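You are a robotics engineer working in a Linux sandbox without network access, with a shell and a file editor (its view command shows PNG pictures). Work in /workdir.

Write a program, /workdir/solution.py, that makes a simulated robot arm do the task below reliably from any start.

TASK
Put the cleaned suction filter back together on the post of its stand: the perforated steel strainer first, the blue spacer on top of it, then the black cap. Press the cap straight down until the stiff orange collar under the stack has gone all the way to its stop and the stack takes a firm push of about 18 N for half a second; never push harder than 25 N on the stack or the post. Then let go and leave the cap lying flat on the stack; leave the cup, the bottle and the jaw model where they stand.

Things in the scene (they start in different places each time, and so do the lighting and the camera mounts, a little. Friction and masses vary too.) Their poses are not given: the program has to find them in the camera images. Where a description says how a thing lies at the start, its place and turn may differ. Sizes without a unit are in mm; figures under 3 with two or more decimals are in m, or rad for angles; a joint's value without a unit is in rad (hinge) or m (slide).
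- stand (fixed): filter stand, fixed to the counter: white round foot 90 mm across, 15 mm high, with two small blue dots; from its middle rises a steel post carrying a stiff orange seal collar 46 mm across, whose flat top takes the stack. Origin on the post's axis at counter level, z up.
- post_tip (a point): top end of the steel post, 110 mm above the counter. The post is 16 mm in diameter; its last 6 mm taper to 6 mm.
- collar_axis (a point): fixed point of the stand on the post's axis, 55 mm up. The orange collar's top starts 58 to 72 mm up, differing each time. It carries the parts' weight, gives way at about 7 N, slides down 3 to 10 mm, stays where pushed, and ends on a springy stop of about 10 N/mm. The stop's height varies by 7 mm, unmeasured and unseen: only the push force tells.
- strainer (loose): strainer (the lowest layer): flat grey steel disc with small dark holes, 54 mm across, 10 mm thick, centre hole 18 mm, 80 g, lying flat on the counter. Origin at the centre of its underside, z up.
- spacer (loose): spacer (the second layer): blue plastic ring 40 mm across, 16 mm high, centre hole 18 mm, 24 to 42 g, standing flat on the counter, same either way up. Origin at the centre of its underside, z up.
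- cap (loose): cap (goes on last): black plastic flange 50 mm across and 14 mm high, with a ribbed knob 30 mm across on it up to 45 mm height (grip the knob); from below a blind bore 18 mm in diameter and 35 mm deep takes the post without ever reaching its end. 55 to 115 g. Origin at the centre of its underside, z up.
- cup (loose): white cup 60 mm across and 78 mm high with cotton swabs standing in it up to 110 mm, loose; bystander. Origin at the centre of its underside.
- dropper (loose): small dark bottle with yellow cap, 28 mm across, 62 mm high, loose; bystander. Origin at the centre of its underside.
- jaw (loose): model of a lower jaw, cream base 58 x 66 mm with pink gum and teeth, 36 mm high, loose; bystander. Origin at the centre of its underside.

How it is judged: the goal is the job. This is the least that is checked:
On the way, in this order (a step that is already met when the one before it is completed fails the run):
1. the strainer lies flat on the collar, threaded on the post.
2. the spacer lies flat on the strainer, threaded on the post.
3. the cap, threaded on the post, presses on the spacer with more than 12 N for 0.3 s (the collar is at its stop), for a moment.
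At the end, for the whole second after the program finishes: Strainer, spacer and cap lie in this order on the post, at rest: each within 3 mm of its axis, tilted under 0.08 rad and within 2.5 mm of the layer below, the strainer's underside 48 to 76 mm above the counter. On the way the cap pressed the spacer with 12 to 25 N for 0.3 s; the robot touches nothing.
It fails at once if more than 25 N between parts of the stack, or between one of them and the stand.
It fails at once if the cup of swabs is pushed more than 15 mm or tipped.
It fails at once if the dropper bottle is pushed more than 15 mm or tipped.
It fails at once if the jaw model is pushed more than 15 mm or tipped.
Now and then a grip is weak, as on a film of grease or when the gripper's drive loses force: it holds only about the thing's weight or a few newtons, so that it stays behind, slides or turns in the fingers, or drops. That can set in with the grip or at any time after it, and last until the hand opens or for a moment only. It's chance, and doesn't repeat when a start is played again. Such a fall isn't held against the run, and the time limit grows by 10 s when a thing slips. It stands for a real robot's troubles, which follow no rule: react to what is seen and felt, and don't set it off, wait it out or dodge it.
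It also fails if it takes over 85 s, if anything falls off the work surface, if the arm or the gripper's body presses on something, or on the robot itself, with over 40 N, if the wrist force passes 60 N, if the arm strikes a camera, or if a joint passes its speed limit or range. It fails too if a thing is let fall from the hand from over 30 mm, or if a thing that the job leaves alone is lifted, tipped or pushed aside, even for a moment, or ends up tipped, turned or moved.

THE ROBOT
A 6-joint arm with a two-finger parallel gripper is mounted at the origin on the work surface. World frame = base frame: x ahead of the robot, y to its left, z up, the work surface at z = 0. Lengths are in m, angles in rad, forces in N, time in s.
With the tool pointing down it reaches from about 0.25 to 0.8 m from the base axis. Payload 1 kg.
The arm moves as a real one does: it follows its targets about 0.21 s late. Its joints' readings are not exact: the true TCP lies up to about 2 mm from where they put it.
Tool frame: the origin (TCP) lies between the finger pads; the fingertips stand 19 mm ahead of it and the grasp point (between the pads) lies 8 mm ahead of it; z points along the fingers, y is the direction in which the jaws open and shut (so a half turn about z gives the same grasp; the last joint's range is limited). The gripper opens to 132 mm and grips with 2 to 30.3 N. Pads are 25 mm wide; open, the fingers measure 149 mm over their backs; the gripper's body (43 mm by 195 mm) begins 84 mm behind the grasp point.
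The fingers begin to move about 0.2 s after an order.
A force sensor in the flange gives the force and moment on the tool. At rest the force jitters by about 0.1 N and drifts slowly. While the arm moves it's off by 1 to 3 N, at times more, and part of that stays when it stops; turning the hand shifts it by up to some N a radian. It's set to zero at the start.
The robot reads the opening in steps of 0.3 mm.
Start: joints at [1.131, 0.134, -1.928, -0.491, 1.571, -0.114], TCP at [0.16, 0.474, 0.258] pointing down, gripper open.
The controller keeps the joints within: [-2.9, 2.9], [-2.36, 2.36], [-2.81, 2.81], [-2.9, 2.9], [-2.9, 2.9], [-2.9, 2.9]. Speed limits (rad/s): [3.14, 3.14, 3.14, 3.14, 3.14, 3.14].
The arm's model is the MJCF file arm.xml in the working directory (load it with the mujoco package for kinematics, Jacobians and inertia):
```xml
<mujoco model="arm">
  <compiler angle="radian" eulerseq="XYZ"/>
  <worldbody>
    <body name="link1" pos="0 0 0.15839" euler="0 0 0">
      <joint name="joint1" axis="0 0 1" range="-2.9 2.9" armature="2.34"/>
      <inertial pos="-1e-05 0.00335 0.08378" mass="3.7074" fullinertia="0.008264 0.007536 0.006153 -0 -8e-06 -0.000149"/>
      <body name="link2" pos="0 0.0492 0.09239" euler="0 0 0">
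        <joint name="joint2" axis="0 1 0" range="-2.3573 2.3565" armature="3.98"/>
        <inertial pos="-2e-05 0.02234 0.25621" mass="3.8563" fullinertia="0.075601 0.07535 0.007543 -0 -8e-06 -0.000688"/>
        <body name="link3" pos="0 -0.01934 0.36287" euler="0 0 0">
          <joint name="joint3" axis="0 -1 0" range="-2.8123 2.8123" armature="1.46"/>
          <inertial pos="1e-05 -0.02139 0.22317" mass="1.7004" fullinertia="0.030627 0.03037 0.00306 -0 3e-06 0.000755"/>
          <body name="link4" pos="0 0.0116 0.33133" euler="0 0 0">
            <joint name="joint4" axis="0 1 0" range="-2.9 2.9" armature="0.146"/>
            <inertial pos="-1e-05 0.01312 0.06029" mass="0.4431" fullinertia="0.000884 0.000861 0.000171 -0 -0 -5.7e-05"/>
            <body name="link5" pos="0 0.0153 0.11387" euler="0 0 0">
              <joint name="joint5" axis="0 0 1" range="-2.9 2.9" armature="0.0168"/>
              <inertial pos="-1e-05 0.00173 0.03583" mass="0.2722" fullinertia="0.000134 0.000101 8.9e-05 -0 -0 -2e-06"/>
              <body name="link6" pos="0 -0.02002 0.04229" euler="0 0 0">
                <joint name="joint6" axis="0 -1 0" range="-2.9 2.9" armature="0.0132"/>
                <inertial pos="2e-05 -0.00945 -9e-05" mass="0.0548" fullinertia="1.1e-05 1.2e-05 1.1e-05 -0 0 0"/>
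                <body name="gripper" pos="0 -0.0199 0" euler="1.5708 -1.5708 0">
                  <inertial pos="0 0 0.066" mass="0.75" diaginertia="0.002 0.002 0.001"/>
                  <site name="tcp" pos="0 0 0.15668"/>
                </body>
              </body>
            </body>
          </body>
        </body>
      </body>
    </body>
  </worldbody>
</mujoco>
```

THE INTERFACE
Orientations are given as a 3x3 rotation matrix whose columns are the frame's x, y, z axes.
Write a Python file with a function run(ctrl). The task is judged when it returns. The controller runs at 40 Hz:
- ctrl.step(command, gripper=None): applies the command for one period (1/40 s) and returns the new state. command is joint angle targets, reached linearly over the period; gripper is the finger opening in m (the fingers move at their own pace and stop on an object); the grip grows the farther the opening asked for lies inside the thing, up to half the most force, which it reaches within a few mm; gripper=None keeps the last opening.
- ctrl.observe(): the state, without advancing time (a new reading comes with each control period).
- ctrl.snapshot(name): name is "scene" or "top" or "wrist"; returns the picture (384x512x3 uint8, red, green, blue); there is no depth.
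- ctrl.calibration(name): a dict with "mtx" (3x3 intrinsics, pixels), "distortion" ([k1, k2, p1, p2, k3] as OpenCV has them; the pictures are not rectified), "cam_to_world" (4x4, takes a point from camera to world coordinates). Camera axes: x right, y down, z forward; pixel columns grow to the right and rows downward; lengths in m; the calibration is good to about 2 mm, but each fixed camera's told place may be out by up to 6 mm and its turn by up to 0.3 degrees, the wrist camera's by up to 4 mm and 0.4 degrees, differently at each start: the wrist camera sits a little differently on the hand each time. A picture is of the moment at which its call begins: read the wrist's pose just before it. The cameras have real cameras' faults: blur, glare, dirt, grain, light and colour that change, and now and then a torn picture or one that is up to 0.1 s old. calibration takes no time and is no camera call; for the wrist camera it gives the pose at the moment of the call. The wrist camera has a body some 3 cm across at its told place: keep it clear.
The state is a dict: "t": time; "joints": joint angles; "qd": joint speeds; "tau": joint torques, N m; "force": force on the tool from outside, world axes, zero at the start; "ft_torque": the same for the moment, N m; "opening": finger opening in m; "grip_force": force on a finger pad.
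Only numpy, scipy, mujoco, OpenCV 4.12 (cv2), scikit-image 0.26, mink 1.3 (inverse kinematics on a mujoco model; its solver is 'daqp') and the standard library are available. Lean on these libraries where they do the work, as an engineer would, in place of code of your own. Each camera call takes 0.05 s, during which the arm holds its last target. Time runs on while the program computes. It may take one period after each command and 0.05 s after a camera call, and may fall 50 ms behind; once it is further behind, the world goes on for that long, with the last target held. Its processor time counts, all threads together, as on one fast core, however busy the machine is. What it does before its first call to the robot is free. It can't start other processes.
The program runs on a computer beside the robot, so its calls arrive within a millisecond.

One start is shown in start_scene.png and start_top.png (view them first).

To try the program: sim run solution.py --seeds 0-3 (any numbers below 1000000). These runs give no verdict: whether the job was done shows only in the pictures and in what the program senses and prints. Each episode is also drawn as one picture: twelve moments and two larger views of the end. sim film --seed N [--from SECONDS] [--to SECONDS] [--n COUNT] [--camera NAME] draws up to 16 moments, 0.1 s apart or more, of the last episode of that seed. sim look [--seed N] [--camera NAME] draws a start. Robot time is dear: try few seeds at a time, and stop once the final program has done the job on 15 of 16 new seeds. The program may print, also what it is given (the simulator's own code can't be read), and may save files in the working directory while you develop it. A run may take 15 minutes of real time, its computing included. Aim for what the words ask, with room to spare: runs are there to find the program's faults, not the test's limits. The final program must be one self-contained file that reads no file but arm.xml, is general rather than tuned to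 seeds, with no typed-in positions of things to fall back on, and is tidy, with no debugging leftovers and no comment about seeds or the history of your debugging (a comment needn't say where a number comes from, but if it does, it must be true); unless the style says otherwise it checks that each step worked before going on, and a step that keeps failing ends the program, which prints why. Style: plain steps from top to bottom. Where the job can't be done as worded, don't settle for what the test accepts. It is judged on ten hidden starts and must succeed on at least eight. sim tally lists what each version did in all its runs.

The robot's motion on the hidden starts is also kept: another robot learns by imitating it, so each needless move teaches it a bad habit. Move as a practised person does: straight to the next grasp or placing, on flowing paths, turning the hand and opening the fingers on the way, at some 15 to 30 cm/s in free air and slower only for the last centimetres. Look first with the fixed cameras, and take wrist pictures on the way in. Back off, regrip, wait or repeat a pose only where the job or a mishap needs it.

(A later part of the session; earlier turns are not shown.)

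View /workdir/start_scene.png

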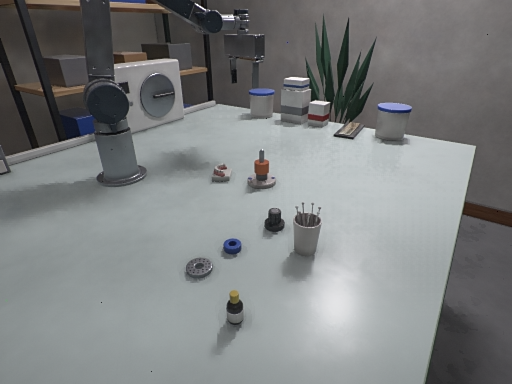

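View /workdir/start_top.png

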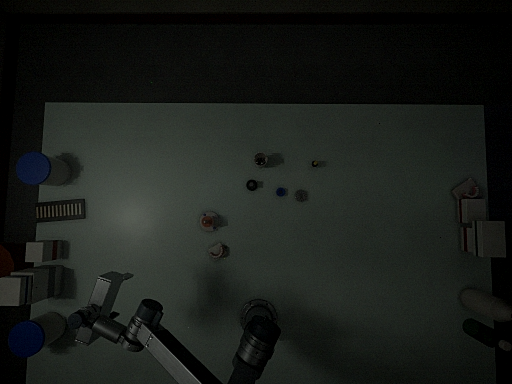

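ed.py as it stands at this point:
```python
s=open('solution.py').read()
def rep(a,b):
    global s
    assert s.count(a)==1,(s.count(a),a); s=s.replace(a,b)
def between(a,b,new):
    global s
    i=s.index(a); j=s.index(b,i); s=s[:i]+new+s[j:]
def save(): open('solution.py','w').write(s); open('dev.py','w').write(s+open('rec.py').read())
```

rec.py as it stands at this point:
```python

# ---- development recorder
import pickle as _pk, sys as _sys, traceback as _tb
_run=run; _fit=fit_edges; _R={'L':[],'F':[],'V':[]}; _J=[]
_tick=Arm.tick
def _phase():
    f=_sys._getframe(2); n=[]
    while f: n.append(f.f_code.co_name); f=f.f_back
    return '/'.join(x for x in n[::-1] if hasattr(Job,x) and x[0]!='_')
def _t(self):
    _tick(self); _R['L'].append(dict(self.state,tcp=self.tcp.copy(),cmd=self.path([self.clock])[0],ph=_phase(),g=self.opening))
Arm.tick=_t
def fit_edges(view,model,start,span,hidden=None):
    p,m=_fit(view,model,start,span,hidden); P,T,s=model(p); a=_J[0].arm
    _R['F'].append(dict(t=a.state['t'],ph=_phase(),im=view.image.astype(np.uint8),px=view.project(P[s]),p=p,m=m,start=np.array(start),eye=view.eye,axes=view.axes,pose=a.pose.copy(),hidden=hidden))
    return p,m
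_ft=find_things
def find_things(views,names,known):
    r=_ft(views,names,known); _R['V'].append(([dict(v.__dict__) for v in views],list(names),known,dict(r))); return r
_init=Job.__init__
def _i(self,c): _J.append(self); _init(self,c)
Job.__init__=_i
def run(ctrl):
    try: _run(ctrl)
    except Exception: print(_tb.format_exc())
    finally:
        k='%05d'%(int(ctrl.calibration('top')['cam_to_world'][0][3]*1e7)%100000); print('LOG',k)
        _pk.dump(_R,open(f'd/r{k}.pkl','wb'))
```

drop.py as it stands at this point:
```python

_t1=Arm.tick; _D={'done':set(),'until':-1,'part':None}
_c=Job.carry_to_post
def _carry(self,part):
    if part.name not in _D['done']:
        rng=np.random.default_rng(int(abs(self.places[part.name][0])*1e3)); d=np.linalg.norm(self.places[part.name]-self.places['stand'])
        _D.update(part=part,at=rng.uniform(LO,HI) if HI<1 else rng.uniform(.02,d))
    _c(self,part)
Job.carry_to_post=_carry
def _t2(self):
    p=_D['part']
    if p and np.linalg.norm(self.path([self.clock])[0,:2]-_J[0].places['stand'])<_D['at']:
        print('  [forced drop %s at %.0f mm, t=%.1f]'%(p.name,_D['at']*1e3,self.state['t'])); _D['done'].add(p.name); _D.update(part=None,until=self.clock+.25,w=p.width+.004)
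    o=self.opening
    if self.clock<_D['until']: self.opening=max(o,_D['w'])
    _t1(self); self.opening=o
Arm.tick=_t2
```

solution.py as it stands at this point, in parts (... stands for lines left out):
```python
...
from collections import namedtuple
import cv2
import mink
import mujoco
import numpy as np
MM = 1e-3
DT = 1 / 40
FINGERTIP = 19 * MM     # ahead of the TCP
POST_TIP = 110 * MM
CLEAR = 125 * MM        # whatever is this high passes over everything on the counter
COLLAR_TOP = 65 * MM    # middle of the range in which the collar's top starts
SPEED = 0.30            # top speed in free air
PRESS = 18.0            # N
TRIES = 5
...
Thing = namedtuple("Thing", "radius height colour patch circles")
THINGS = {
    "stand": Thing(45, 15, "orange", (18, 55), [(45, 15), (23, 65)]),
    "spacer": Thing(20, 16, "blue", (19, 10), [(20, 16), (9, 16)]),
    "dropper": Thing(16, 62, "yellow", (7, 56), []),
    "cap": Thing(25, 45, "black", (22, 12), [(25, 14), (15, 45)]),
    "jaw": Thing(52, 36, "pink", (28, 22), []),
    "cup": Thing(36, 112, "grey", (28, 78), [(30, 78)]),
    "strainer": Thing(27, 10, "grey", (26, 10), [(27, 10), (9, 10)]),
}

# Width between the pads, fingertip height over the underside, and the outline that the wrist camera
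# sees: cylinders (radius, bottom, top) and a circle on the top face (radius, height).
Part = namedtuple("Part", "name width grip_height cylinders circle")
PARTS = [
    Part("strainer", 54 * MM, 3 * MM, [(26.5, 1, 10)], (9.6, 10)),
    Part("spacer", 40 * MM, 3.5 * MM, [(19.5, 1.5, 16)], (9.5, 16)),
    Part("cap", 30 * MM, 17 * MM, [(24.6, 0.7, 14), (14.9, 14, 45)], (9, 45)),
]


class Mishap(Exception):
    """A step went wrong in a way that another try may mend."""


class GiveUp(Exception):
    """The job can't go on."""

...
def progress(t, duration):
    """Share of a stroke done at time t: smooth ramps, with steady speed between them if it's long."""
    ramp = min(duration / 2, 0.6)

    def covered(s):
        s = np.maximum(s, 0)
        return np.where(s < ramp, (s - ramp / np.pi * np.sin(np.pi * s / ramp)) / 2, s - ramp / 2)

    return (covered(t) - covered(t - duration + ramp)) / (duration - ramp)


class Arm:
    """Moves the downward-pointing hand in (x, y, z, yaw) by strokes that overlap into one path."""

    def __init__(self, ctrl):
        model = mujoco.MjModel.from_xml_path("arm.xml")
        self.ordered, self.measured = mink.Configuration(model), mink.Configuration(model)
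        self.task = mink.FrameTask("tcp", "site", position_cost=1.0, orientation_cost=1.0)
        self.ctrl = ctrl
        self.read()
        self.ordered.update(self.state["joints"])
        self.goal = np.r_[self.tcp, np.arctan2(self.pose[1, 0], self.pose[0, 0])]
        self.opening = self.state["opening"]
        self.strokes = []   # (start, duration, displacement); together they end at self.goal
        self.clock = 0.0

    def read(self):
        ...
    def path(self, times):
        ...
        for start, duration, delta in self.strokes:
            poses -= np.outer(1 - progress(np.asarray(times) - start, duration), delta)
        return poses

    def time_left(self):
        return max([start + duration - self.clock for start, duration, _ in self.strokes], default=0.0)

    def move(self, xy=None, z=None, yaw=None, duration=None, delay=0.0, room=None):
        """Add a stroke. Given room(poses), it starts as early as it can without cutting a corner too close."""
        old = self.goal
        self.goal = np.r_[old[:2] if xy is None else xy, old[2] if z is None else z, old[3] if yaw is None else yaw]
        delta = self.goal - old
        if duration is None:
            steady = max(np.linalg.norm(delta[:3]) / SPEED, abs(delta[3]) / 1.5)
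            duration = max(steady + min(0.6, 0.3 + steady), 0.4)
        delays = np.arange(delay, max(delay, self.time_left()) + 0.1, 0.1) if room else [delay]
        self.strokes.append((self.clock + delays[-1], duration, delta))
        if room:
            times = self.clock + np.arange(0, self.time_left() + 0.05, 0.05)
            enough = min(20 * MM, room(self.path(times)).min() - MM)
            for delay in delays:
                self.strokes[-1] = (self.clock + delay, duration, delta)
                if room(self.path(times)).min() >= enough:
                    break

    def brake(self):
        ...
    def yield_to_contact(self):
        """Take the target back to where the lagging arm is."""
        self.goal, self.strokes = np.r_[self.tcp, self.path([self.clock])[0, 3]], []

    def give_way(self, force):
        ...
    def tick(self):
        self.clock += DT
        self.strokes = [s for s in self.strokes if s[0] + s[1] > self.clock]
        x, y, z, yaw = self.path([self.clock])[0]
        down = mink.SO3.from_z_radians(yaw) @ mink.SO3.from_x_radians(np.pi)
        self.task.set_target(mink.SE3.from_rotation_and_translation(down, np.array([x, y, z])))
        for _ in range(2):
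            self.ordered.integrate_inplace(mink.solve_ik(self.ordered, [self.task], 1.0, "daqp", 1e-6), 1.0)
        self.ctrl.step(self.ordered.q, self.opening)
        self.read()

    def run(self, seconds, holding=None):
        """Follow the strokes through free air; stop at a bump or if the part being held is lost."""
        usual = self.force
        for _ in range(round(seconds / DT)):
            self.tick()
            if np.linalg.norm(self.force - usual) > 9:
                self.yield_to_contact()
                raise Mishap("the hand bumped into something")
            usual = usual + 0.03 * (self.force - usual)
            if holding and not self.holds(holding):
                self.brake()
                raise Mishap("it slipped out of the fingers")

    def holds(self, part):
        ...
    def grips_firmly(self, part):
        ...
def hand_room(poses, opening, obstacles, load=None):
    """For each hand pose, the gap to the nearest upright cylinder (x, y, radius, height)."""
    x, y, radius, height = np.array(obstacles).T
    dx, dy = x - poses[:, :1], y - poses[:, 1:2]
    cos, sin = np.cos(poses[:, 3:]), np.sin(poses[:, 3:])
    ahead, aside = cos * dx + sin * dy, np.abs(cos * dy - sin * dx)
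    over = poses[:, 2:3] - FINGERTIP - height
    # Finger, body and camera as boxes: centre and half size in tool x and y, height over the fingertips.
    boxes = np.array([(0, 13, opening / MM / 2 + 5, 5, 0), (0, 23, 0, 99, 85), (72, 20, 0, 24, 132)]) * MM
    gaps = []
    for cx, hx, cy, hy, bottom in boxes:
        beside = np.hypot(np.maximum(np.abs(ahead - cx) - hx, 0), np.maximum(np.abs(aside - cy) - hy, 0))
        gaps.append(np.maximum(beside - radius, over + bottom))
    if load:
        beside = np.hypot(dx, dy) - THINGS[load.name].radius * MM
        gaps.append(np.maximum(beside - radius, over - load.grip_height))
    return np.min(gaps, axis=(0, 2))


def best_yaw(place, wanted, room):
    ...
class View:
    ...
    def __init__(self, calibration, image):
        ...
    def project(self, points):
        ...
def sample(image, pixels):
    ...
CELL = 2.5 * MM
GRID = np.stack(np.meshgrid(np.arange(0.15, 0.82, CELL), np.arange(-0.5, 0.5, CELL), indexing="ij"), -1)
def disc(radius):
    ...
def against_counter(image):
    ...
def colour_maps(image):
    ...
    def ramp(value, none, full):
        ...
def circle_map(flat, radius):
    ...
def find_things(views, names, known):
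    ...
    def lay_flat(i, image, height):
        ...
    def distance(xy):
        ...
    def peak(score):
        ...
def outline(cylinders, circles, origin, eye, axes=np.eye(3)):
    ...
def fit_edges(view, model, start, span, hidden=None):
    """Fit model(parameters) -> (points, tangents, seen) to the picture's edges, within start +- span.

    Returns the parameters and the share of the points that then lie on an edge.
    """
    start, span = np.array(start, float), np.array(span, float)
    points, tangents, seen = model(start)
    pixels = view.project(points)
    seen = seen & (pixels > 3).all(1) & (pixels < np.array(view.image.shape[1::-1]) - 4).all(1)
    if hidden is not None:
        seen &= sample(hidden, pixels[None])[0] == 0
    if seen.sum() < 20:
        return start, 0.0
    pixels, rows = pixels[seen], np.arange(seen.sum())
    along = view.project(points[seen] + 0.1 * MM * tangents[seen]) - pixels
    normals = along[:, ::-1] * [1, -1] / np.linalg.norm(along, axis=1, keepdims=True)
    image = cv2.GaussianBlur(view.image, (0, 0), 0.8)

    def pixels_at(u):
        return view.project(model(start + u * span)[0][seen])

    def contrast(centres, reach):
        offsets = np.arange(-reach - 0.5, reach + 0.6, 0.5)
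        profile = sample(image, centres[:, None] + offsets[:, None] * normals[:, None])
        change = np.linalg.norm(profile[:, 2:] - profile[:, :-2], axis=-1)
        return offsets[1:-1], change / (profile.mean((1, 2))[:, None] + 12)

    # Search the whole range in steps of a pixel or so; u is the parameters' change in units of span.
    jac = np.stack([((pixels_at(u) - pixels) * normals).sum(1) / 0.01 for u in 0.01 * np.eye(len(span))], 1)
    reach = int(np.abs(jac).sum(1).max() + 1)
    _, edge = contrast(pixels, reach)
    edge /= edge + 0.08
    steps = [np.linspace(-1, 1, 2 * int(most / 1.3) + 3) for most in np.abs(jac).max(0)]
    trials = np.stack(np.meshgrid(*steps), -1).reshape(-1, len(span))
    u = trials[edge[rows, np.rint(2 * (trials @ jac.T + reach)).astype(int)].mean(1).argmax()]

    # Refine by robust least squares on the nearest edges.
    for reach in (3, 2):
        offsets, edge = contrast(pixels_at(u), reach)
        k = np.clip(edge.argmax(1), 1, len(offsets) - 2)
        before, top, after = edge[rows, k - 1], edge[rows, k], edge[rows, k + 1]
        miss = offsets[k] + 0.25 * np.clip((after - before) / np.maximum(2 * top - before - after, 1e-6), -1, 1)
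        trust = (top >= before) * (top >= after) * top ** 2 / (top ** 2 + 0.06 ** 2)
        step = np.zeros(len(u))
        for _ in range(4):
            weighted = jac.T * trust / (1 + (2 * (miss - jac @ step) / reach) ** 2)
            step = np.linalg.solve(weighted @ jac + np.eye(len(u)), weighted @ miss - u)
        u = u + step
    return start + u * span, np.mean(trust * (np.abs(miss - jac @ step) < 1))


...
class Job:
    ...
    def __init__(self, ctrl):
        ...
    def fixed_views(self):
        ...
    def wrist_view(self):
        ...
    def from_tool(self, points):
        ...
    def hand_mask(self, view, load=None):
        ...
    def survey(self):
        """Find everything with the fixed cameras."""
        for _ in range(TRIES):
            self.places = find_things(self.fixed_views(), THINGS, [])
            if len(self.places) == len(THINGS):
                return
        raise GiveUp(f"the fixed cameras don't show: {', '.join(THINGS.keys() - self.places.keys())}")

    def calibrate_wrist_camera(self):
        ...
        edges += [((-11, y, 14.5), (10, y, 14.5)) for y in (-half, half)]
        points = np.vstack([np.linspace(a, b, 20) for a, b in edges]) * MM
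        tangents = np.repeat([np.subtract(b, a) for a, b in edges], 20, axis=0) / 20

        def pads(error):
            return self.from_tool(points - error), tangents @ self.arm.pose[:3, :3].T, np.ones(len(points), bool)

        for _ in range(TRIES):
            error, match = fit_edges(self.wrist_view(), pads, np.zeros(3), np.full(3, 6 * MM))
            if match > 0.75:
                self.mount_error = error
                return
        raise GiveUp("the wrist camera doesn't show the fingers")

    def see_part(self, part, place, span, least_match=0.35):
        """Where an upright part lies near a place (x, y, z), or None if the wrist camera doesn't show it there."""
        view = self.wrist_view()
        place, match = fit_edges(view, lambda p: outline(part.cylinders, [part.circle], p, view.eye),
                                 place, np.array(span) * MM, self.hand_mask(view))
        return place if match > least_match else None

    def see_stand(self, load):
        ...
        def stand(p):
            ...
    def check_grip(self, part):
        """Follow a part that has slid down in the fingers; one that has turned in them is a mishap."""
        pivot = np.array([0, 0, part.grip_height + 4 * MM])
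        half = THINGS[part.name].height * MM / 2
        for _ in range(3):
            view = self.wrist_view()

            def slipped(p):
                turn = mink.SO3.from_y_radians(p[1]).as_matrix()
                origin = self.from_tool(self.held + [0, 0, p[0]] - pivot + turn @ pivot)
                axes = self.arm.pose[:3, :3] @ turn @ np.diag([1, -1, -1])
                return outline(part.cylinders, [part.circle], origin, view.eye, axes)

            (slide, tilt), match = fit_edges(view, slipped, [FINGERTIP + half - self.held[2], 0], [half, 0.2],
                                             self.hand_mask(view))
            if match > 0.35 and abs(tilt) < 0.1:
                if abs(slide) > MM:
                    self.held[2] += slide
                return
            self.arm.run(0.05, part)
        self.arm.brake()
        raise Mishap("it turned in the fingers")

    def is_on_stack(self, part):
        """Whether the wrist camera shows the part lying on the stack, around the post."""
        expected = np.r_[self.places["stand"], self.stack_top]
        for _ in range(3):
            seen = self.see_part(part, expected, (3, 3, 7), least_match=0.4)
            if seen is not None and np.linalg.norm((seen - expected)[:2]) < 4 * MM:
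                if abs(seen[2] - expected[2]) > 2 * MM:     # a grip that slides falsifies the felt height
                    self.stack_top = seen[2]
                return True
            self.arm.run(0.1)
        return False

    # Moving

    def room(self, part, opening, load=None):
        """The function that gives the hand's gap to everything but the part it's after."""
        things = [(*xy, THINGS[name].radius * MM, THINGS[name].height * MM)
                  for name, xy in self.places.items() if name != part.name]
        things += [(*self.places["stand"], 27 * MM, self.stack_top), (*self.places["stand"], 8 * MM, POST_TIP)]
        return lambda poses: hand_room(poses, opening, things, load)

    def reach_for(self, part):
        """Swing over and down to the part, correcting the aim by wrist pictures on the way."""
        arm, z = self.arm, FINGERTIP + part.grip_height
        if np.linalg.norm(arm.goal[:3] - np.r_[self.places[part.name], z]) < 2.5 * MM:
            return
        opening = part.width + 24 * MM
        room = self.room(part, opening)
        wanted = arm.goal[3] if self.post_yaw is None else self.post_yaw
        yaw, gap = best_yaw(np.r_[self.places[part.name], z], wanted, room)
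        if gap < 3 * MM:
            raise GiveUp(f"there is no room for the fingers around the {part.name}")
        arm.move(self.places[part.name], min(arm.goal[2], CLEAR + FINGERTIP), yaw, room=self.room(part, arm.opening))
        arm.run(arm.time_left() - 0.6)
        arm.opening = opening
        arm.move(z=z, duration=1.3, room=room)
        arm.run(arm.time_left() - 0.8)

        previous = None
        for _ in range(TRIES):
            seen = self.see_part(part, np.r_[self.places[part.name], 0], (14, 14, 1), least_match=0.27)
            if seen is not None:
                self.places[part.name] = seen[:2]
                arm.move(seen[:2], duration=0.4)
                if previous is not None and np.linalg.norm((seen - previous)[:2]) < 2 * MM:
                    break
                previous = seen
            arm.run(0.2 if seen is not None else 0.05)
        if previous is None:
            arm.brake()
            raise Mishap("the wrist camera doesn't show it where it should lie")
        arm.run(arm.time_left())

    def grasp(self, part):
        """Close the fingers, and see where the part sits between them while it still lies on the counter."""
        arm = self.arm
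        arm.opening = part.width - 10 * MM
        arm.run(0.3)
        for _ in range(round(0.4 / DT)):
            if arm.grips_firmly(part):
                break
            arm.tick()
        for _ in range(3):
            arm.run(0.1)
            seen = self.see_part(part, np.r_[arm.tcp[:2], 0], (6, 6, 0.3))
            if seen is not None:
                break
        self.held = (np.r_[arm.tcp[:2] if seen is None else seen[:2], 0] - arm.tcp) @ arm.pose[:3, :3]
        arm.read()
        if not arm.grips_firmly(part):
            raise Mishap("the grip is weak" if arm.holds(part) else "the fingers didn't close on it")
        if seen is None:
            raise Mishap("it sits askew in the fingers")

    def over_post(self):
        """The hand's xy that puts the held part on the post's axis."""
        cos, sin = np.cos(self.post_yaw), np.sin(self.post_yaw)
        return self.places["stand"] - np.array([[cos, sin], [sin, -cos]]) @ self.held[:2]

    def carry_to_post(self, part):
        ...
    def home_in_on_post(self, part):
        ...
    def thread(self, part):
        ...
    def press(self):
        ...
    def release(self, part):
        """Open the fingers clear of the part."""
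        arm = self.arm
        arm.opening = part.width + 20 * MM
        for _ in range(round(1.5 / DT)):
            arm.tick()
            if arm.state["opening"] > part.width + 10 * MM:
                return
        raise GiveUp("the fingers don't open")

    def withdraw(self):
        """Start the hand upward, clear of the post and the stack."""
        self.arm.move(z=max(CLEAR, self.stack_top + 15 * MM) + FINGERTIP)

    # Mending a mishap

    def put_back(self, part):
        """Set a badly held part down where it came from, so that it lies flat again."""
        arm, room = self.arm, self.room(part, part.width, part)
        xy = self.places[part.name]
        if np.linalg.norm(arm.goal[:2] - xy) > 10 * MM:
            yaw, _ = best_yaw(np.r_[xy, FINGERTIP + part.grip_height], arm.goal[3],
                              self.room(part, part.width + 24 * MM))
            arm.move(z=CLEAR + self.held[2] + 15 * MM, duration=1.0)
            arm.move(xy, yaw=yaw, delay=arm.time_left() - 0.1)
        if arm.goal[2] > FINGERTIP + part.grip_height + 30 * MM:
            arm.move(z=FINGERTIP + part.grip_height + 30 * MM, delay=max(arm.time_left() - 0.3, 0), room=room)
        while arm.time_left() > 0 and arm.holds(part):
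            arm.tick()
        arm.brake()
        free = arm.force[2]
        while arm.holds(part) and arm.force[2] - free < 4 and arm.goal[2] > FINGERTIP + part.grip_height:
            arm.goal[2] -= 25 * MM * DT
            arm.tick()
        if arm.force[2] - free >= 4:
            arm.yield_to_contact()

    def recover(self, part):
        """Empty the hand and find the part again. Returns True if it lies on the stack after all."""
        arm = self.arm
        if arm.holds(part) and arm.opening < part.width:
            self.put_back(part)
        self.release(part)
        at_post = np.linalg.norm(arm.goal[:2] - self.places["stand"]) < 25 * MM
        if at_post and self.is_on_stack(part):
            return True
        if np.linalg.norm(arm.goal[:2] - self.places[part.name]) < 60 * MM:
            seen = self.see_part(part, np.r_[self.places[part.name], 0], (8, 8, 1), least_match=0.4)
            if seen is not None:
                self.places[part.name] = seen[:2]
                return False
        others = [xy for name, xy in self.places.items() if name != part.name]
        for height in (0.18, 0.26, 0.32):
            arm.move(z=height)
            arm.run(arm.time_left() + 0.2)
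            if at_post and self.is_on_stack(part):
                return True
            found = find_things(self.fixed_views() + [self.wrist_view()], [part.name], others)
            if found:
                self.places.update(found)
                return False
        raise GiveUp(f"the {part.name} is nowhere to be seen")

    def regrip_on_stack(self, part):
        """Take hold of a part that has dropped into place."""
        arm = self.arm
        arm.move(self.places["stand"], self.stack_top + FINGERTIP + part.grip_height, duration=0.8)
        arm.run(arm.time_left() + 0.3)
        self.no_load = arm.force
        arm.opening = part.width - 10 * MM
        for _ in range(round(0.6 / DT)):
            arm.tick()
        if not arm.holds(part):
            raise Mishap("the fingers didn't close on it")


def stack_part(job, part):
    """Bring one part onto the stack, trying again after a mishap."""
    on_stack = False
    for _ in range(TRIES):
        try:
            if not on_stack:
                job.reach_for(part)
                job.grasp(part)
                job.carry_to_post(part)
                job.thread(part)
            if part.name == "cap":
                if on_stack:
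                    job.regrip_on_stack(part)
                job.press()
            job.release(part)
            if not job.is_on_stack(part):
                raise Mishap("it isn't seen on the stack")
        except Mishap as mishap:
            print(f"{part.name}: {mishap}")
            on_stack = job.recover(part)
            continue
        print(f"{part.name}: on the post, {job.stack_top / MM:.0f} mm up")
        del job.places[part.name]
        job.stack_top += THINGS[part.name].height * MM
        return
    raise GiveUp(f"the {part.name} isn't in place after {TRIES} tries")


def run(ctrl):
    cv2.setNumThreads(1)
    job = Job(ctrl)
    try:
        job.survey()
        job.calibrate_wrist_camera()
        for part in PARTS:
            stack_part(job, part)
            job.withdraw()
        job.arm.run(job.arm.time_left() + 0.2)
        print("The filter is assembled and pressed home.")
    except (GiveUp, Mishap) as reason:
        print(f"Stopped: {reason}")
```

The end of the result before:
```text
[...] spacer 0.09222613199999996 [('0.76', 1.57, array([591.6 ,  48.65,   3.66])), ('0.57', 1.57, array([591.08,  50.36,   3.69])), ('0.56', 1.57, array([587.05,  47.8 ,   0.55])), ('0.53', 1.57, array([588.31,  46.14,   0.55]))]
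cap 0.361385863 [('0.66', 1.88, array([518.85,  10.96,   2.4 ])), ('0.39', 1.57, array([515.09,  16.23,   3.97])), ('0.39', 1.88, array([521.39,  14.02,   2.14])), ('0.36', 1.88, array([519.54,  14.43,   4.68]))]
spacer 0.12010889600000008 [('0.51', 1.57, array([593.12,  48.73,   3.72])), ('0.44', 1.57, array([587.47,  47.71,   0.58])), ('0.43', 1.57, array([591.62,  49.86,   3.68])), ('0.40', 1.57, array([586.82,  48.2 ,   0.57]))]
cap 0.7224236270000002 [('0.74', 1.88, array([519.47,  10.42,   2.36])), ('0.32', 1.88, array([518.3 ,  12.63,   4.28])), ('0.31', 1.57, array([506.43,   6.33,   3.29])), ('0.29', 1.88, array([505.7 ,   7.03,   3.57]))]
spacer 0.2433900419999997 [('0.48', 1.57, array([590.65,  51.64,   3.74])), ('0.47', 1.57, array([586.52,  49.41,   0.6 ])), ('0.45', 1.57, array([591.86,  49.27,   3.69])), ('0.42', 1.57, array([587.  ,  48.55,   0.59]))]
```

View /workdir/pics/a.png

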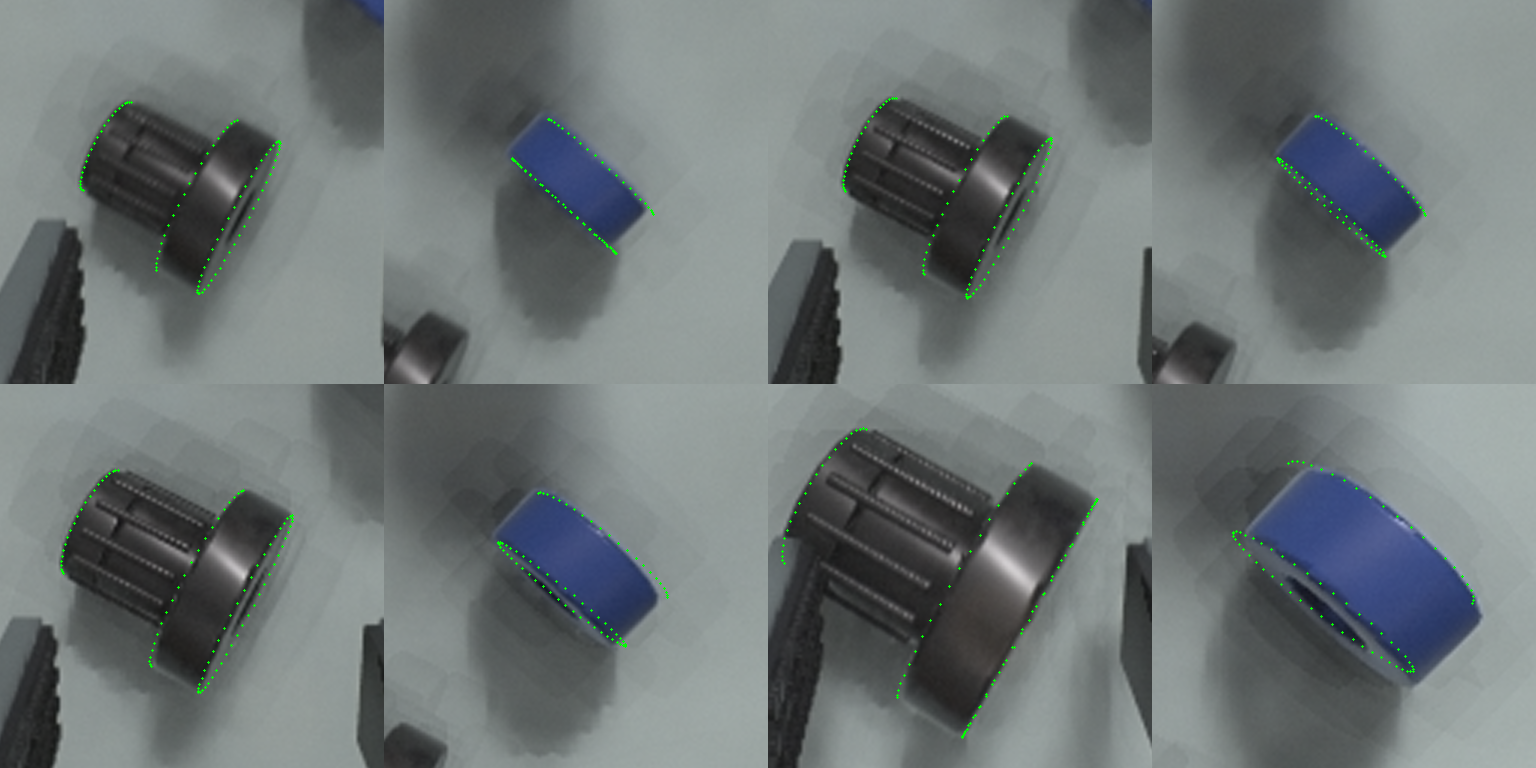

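```bash
cd /workdir; cat > e4.py <<'E'
from ed import *
# pitch as a fifth coordinate
rep('''"""Moves the downward-pointing hand in (x, y, z, yaw) by strokes that overlap into one path."""''',
'''"""Moves the hand in (x, y, z, yaw, pitch) by strokes that overlap into one path. Pitch 0 points down."""''')
rep("np.arctan2(self.pose[1, 0], self.pose[0, 0])]","np.arctan2(self.pose[1, 0], self.pose[0, 0]), 0]")
rep("yaw=None, duration=None","yaw=None, pitch=None, duration=None")
rep("""        self.goal = np.r_[old[:2] if xy is None else xy, old[2] if z is None else z, old[3] if yaw is None else yaw]
""","""        self.goal = np.hstack([was if new is None else new
                               for was, new in zip((old[:2], *old[2:]), (xy, z, yaw, pitch))])
""")
rep("abs(delta[3]) / 1.5)","abs(delta[3]) / 1.5, abs(delta[4]))")
rep("self.path([self.clock])[0, 3]], []","self.path([self.clock])[0, 3:]], []")
rep("""        x, y, z, yaw = self.path([self.clock])[0]
        down = mink.SO3.from_z_radians(yaw) @ mink.SO3.from_x_radians(np.pi)
""","""        x, y, z, yaw, pitch = self.path([self.clock])[0]
        turn = mink.SO3.from_rpy_radians(np.pi, -pitch, yaw)
""")
rep("translation(down,","translation(turn,")
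rep("np.cos(poses[:, 3:]), np.sin(poses[:, 3:])","np.cos(poses[:, 3:4]), np.sin(poses[:, 3:4])")
rep("stop at a bump or if the part being held is lost","back off from a bump, stop if the held part is lost")
rep("""                raise Mishap("the hand bumped""","""                self.move(z=self.tcp[2] + 20 * MM)
                while self.strokes:
                    self.tick()
                raise Mishap("the hand bumped""")
# fitting
rep("    edge /= edge + 0.08\n","    edge /= edge + 0.08\n    edge -= 0.7 * cv2.blur(edge, (13, 1))   # sharp edges count, soft shadows hardly\n")
rep("least_match=0.27","least_match=0.3")
rep("def fit_edges(",'''def resting_pose(part, xy, heading, tilt):
    """Origin and axes of a part that touches the counter, its middle over xy, its top tilted toward a heading."""
    axes = mink.SO3.from_rpy_radians(0.0, tilt, heading).as_matrix()
    z = max(r * np.sin(tilt) - h * np.cos(tilt) for r, *heights in part.cylinders for h in heights) * MM
    return np.r_[xy - 0.4 * THINGS[part.name].height * MM * axes[:2, 2], z], axes


def fit_edges(''')
between("# Width between the pads","class Mishap",'''# Width between the pads; fingertip height over the underside; the outline that the wrist camera sees,
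# as cylinders (radius, bottom, top) and a circle on the top face (radius, height); tilts when on its side.
Part = namedtuple("Part", "name width grip_height cylinders circle side_tilts")
PARTS = STRAINER, SPACER, CAP = [
    Part("strainer", 54 * MM, 3 * MM, [(26.5, 1, 10)], (9.6, 10), [1.57]),
    Part("spacer", 40 * MM, 3.5 * MM, [(19.5, 1.5, 16)], (9.5, 16), [1.57]),
    Part("cap", 30 * MM, 17 * MM, [(24.6, 0.7, 14), (14.9, 14, 45)], (9, 45), [1.57, 1.88]),
]


''')
import ed
ed.s=ed.s.replace("PARTS[0]","STRAINER").replace("PARTS[-1]","CAP").replace('part.name == "cap"','part is CAP')
rep("def see_part(self, part, place, span, least_match=0.35):","def see_part(self, view, part, place, span, least_match=0.35):")
rep('''show it there."""
        view = self.wrist_view()
''','''show it there."""
''')
ed.s=ed.s.replace("self.see_part(part,","self.see_part(self.wrist_view(), part,")
between("    def is_on_stack(","    # Moving",'''    def is_on_stack(self, part):
        """Whether the top layer around the post has the part's outline and colour."""
        expected = np.r_[self.places["stand"], self.stack_top]
        for _ in range(3):
            view = self.wrist_view()
            seen = self.see_part(view, part, expected, (3, 3, 7))
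            face = view.project(outline([(14, 10, 14)], [], expected, view.eye)[0])
            rgb = sample(view.image, face[None])[0] / np.median(view.image[:200:4, ::4], (0, 1))
            blueness = np.median((rgb[:, 2] - rgb[:, 0]) / (rgb.mean(1) + 0.15))
            right_colour = blueness > 0.15 if part is SPACER else abs(blueness) < 0.2
            if right_colour and seen is not None and np.linalg.norm((seen - expected)[:2]) < 4 * MM:
                if abs(seen[2] - expected[2]) > 2 * MM:     # a grip that slides falsifies the felt height
                    self.stack_top = seen[2]
                return True
            self.arm.run(0.1)
        return False

    def see_how_it_lies(self, part):
        """Heading and tilt of a fallen part: upright, on its side or leaning on the stand's foot. None if unclear."""
        def fit(view, xy, heading, tilt):
            def model(p):
                origin, axes = resting_pose(part, p[:2], p[2], tilt)
                return outline(part.cylinders, [part.circle], origin, view.eye, axes)

            pose, match = fit_edges(view, model, [*xy, heading], [18 * MM, 18 * MM, 0.2], self.hand_mask(view))
            return match, pose, tilt

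        view, xy = self.wrist_view(), self.places[part.name]
        dx, dy = xy - self.places["stand"]
        fits = [fit(view, xy, 0.0, 0.0)]
        if np.hypot(dx, dy) < 80 * MM:
            fits += [fit(view, xy, np.arctan2(dy, dx), tilt) for tilt in (0.3, 0.45, 0.6, 0.75)]
        if max(match for match, _, _ in fits) < 0.55:
            fits += [fit(view, xy, k * np.pi / 8, tilt) for k in range(16) for tilt in part.side_tilts]
        _, first, tilt = max(fits, key=lambda f: f[0])
        match, pose, _ = fit(self.wrist_view(), first[:2], first[2], tilt)
        if match < 0.4 or np.linalg.norm((pose - first)[:2]) > 5 * MM:     # it may still be rolling
            return None
        self.places[part.name] = pose[:2]
        return pose[2], tilt

''')
rep("""        for _ in range(TRIES):
            seen = self.see_part(self.wrist_view(), part, np.r_[self.places[part.name], 0], (14, 14, 1), least_match=0.3)
""","""        for _ in range(3):
            seen = self.see_part(self.wrist_view(), part, np.r_[self.places[part.name], 0], (14, 14, 1), 0.3)
""")
between("    def grasp(","        for _ in range(3):\n            arm.run(0.1)",'''    def close_on(self, part):
        arm = self.arm
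        arm.opening = part.width - 10 * MM
        for _ in range(round(0.8 / DT)):
            arm.tick()
            if arm.grips_firmly(part):
                return
        raise Mishap("the grip is weak" if arm.holds(part) else "the fingers didn't close on it")

    def grasp(self, part):
        """Close the fingers, and see where the part sits between them while it still lies on the counter."""
        arm = self.arm
        self.close_on(part)
''')
between("        self.held = (np.r_[arm.tcp[:2] if","    def over_post",'''        else:
            raise Mishap("it sits askew in the fingers")
        self.held = (np.r_[seen[:2], 0] - arm.tcp) @ arm.pose[:3, :3]
        arm.tick()
        if not arm.grips_firmly(part):
            raise Mishap("the grip is weak")

''')
rep("""        arm.opening = part.width + 20 * MM
        for _ in range(round(1.5 / DT)):
            arm.tick()
            if arm.state["opening"] > part.width + 10 * MM:""","""        if arm.opening < part.width:
            arm.opening = max(part.width, arm.state["opening"]) + 20 * MM
        for _ in range(round(1.5 / DT)):
            arm.tick()
            if arm.state["opening"] > arm.opening - 10 * MM:""")
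between("    def put_back(","def run(ctrl)",'''    def recover(self, part):
        """Empty the hand and get the part ready for a new grasp. Returns True if it lies on the stack after all."""
        arm = self.arm
        if arm.holds(part) and arm.opening < part.width and arm.goal[2] > FINGERTIP + part.grip_height + MM:
            self.put_back(part)
        self.release(part)
        if np.linalg.norm(arm.goal[:2] - self.places["stand"]) < 25 * MM and self.is_on_stack(part):
            return True
        if np.linalg.norm(arm.goal[:2] - self.places[part.name]) < 60 * MM and arm.goal[4] == 0:
            seen = self.see_part(self.wrist_view(), part, np.r_[self.places[part.name], 0], (8, 8, 1), 0.5)
            if seen is not None:
                self.places[part.name] = seen[:2]
                return False
        for _ in range(TRIES):
            self.search_for(part)
            lie = self.see_how_it_lies(part)
            if lie is not None:
                heading, tilt = lie
                if tilt == 0:
                    return False
                self.set_upright(part, heading, tilt)
        raise GiveUp(f"the {part.name} has fallen and can't be set upright")

    def put_back(self, part):
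        """Take a badly held part back to where it came from."""
        arm, xy = self.arm, self.places[part.name]
        yaw, _ = best_yaw(np.r_[xy, FINGERTIP], arm.goal[3], self.room(part, part.width + 24 * MM))
        arm.move(z=CLEAR + FINGERTIP + THINGS[part.name].height * MM, pitch=0, duration=1.2)
        arm.move(xy, yaw=yaw, delay=1.0)
        self.set_down(part)

    def set_down(self, part):
        """Finish the strokes under way and lower the held part until it touches the counter."""
        arm = self.arm
        arm.move(z=FINGERTIP + (THINGS[part.name].height + 10) * MM, delay=arm.time_left() - 0.1)
        while arm.strokes and arm.holds(part):
            arm.tick()
        arm.brake()
        arm.run(0.2)
        free = arm.force[2]
        while arm.holds(part) and arm.goal[2] > FINGERTIP + 3 * MM:
            if arm.force[2] - free > 3.5:
                arm.yield_to_contact()
                return
            arm.goal[2] -= 25 * MM * DT
            arm.tick()

    def search_for(self, part):
        """Find a lost part with all three cameras and bring the hand over it."""
        arm = self.arm
        others = [xy for name, xy in self.places.items() if name != part.name]
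        for height in (0.17, 0.25, 0.32):
            arm.move(z=height)
            arm.move(pitch=0, delay=0.3 if arm.goal[4] else 0)
            arm.run(arm.time_left() + 0.2)
            wrist = self.wrist_view()
            wrist.image[self.hand_mask(wrist) > 0] = np.median(wrist.image[::4, ::4], (0, 1))
            found = find_things(self.fixed_views() + [wrist], [part.name], others)
            if found:
                self.places.update(found)
                place = np.r_[found[part.name], FINGERTIP + part.grip_height]
                yaw, _ = best_yaw(place, arm.goal[3], self.room(part, part.width + 24 * MM))
                arm.move(place[:2], 0.16, yaw)
                arm.run(arm.time_left() + 0.3)
                return
        raise GiveUp(f"the {part.name} is nowhere to be seen")

    def free_spot(self, part, pitch):
        """The nearest xy, with its yaw, where the hand can lean over sideways without coming near anything."""
        things = [(xy, THINGS[name].radius * MM) for name, xy in self.places.items() if name != part.name]
        spots = [xy for xy in GRID[::12, ::12].reshape(-1, 2) if 0.42 < np.linalg.norm(xy) < 0.62]
        for xy in sorted(spots, key=lambda xy: np.linalg.norm(xy - self.arm.goal[:2])):
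            bearing = np.arctan2(xy[1], xy[0])
            for side in (1, -1) if self.arm.goal[3] > bearing else (-1, 1):
                # Square to the arm's plane, from which the wrist's offset and the leaning hand set the TCP off.
                offset = (57 + side * 177 * np.sin(pitch)) * MM
                yaw = bearing - np.arcsin(offset / np.linalg.norm(xy)) + side * np.pi / 2
                back = -np.sin(pitch) * np.array([np.cos(yaw), np.sin(yaw)])
                wrist = xy + 0.18 * back
                swept = [(xy, 0.12), (xy + 0.11 * back, 0.13), (wrist, 0.09), (0.7 * wrist, 0.09)]
                if all(np.linalg.norm(centre - at) > size + r for centre, size in swept for at, r in things):
                    return xy, yaw
        raise GiveUp(f"there is no free spot on which to set the {part.name} upright")

    def set_upright(self, part, heading, tilt):
        """Grip a tipped part across its axis, take it to a free spot, and lean the hand until it will settle flat."""
        arm = self.arm
        origin, axes = resting_pose(part, self.places[part.name], heading, tilt)
        x, y, z = origin + axes[:, 2] * (np.mean(part.cylinders[-1][1:]) + 2) * MM
        z = max(z - 8 * MM, 3 * MM) + FINGERTIP
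        bearing = np.arctan2(y, x) - np.arcsin(57 * MM / np.hypot(x, y))
        yaw = bearing + np.clip((heading - bearing + np.pi) % (2 * np.pi) - np.pi, -2.8, 2.8)
        arm.opening = part.width + 20 * MM
        if self.room(part, arm.opening)(np.array([[x, y, z, yaw]]))[0] < 0:
            raise GiveUp(f"there is no room for the fingers around the fallen {part.name}")
        arm.move((x, y), yaw=yaw)
        arm.move(z=z, duration=1.4, delay=arm.time_left() - 0.2)
        arm.run(arm.time_left())
        self.close_on(part)

        pitch = min(tilt, 1.22)
        xy, yaw = self.free_spot(part, pitch)
        arm.move(z=CLEAR + FINGERTIP + 20 * MM)
        arm.move(xy, yaw=yaw, delay=arm.time_left() - 0.2)
        arm.move(z=0.1, pitch=pitch, delay=arm.time_left() - 0.2)
        self.set_down(part)
        self.release(part)

    def regrip_on_stack(self, part):
        """Take hold of a part that has dropped into place."""
        arm = self.arm
        arm.move(self.places["stand"], self.stack_top + FINGERTIP + part.grip_height, duration=0.8)
        arm.run(arm.time_left() + 0.3)
        self.no_load = arm.force
        self.close_on(part)


def stack_part(job, part):
    """Bring one part onto the stack, trying again after a mishap."""
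    for attempt in range(TRIES):
        try:
            dropped_into_place = attempt > 0 and job.recover(part)
            if not dropped_into_place:
                job.reach_for(part)
                job.grasp(part)
                job.carry_to_post(part)
                job.thread(part)
            if part is CAP:
                if dropped_into_place:
                    job.regrip_on_stack(part)
                job.press()
            job.release(part)
            job.confirm_on_stack(part)
            return
        except Mishap as mishap:
            print(f"{part.name}: {mishap}")
    raise GiveUp(f"the {part.name} isn't in place after {TRIES} tries")


''')
rep("    def withdraw(",'''    def confirm_on_stack(self, part):
        if not self.is_on_stack(part):
            raise Mishap("it isn't seen on the stack")
        print(f"{part.name}: on the post, {self.stack_top / MM:.0f} mm up")
        del self.places[part.name]
        self.stack_top += THINGS[part.name].height * MM

    def withdraw(''')
save()
E
sed -i 's/\[dict(v.__dict__) for v in views\]/[dict(v.__dict__,image=v.image.astype(np.uint8)) for v in views]/; s/    _R\[.F.\].append(dict(t=a.state\[.t.\],ph=_phase(),im=view.image.astype(np.uint8)/    if not hasattr(view,"u8"): view.u8=view.image.astype(np.uint8)\n    hidden=None\n    _R["F"].append(dict(t=a.state["t"],ph=_phase(),im=view.u8/' rec.py
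python e4.py; sed -i '/^def resting/,$d' v.py; python v.py | tail -4
sed -i "s/if part.name not in _D\['done'\]:/if part.name not in _D['done'] and part.name in WHICH:/" drop.py
(cat dev.py drop.py; echo "LO,HI=0,2; WHICH=('spacer','cap')") > devd.py; sim run devd.py --seeds 8-10
```

```text
[509.34  -8.31   0.13] 0.43733838 [509.93  -9.3   -2.2 ] 0.6856826
[510.25  -8.58  -0.34] 0.71366614 [510.2   -8.86  -1.14] 0.70307195
[510.4   -8.59  -0.38] 0.7316008 [510.28  -8.91  -1.29] 0.7277404
[510.47  -8.59  -0.33] 0.74103355 [510.41  -8.95  -1.21] 0.7522814
seed 8: ran (55.69 s, 1.07 s of it while the program computed)
  peaks (forces smoothed over 0.04 s; joint_speed as a share of its limit): {'wrist_N': 17.91, 'joint_speed': 0.48}
  printed:
    strainer: on the post, 67 mm up
      [forced drop spacer at 226 mm, t=12.9]
    spacer: it slipped out of the fingers
    spacer: on the post, 77 mm up
      [forced drop cap at 43 mm, t=27.4]
    cap: it slipped out of the fingers
    cap: pressed with 18.4 N
    cap: on the post, 85 mm up
    The filter is assembled and pressed home.
    LOG 72365
seed 9: ran (42.17 s, 0.59 s of it while the program computed)
  peaks (forces smoothed over 0.04 s; joint_speed as a share of its limit): {'wrist_N': 18.9, 'joint_speed': 0.25}
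  printed:
    strainer: on the post, 72 mm up
      [forced drop spacer at 49 mm, t=13.3]
    spacer: it slipped out of the fingers
    spacer: on the post, 80 mm up
      [forced drop cap at 267 mm, t=27.7]
    cap: it slipped out of the fingers
    cap: pressed with 19.2 N
    cap: on the post, 88 mm up
    The filter is assembled and pressed home.
    LOG 56495
seed 10: ran (42.58 s, 0.57 s of it while the program computed)
  peaks (forces smoothed over 0.04 s; joint_speed as a share of its limit): {'wrist_N': 21.16, 'joint_speed': 0.54}
  printed:
    strainer: on the post, 67 mm up
      [forced drop spacer at 194 mm, t=14.8]
    spacer: it slipped out of the fingers
    spacer: on the post, 76 mm up
      [forced drop cap at 226 mm, t=27.5]
    cap: it slipped out of the fingers
    cap: pressed with 18.5 N
    cap: on the post, 87 mm up
    The filter is assembled and pressed home.
    LOG 20903
seed 8 drawn, picture: /workdir/pics/film_25_8.png
seed 9 drawn, picture: /workdir/pics/film_25_9.png
seed 10 drawn, picture: /workdir/pics/film_25_10.png
3 run
```

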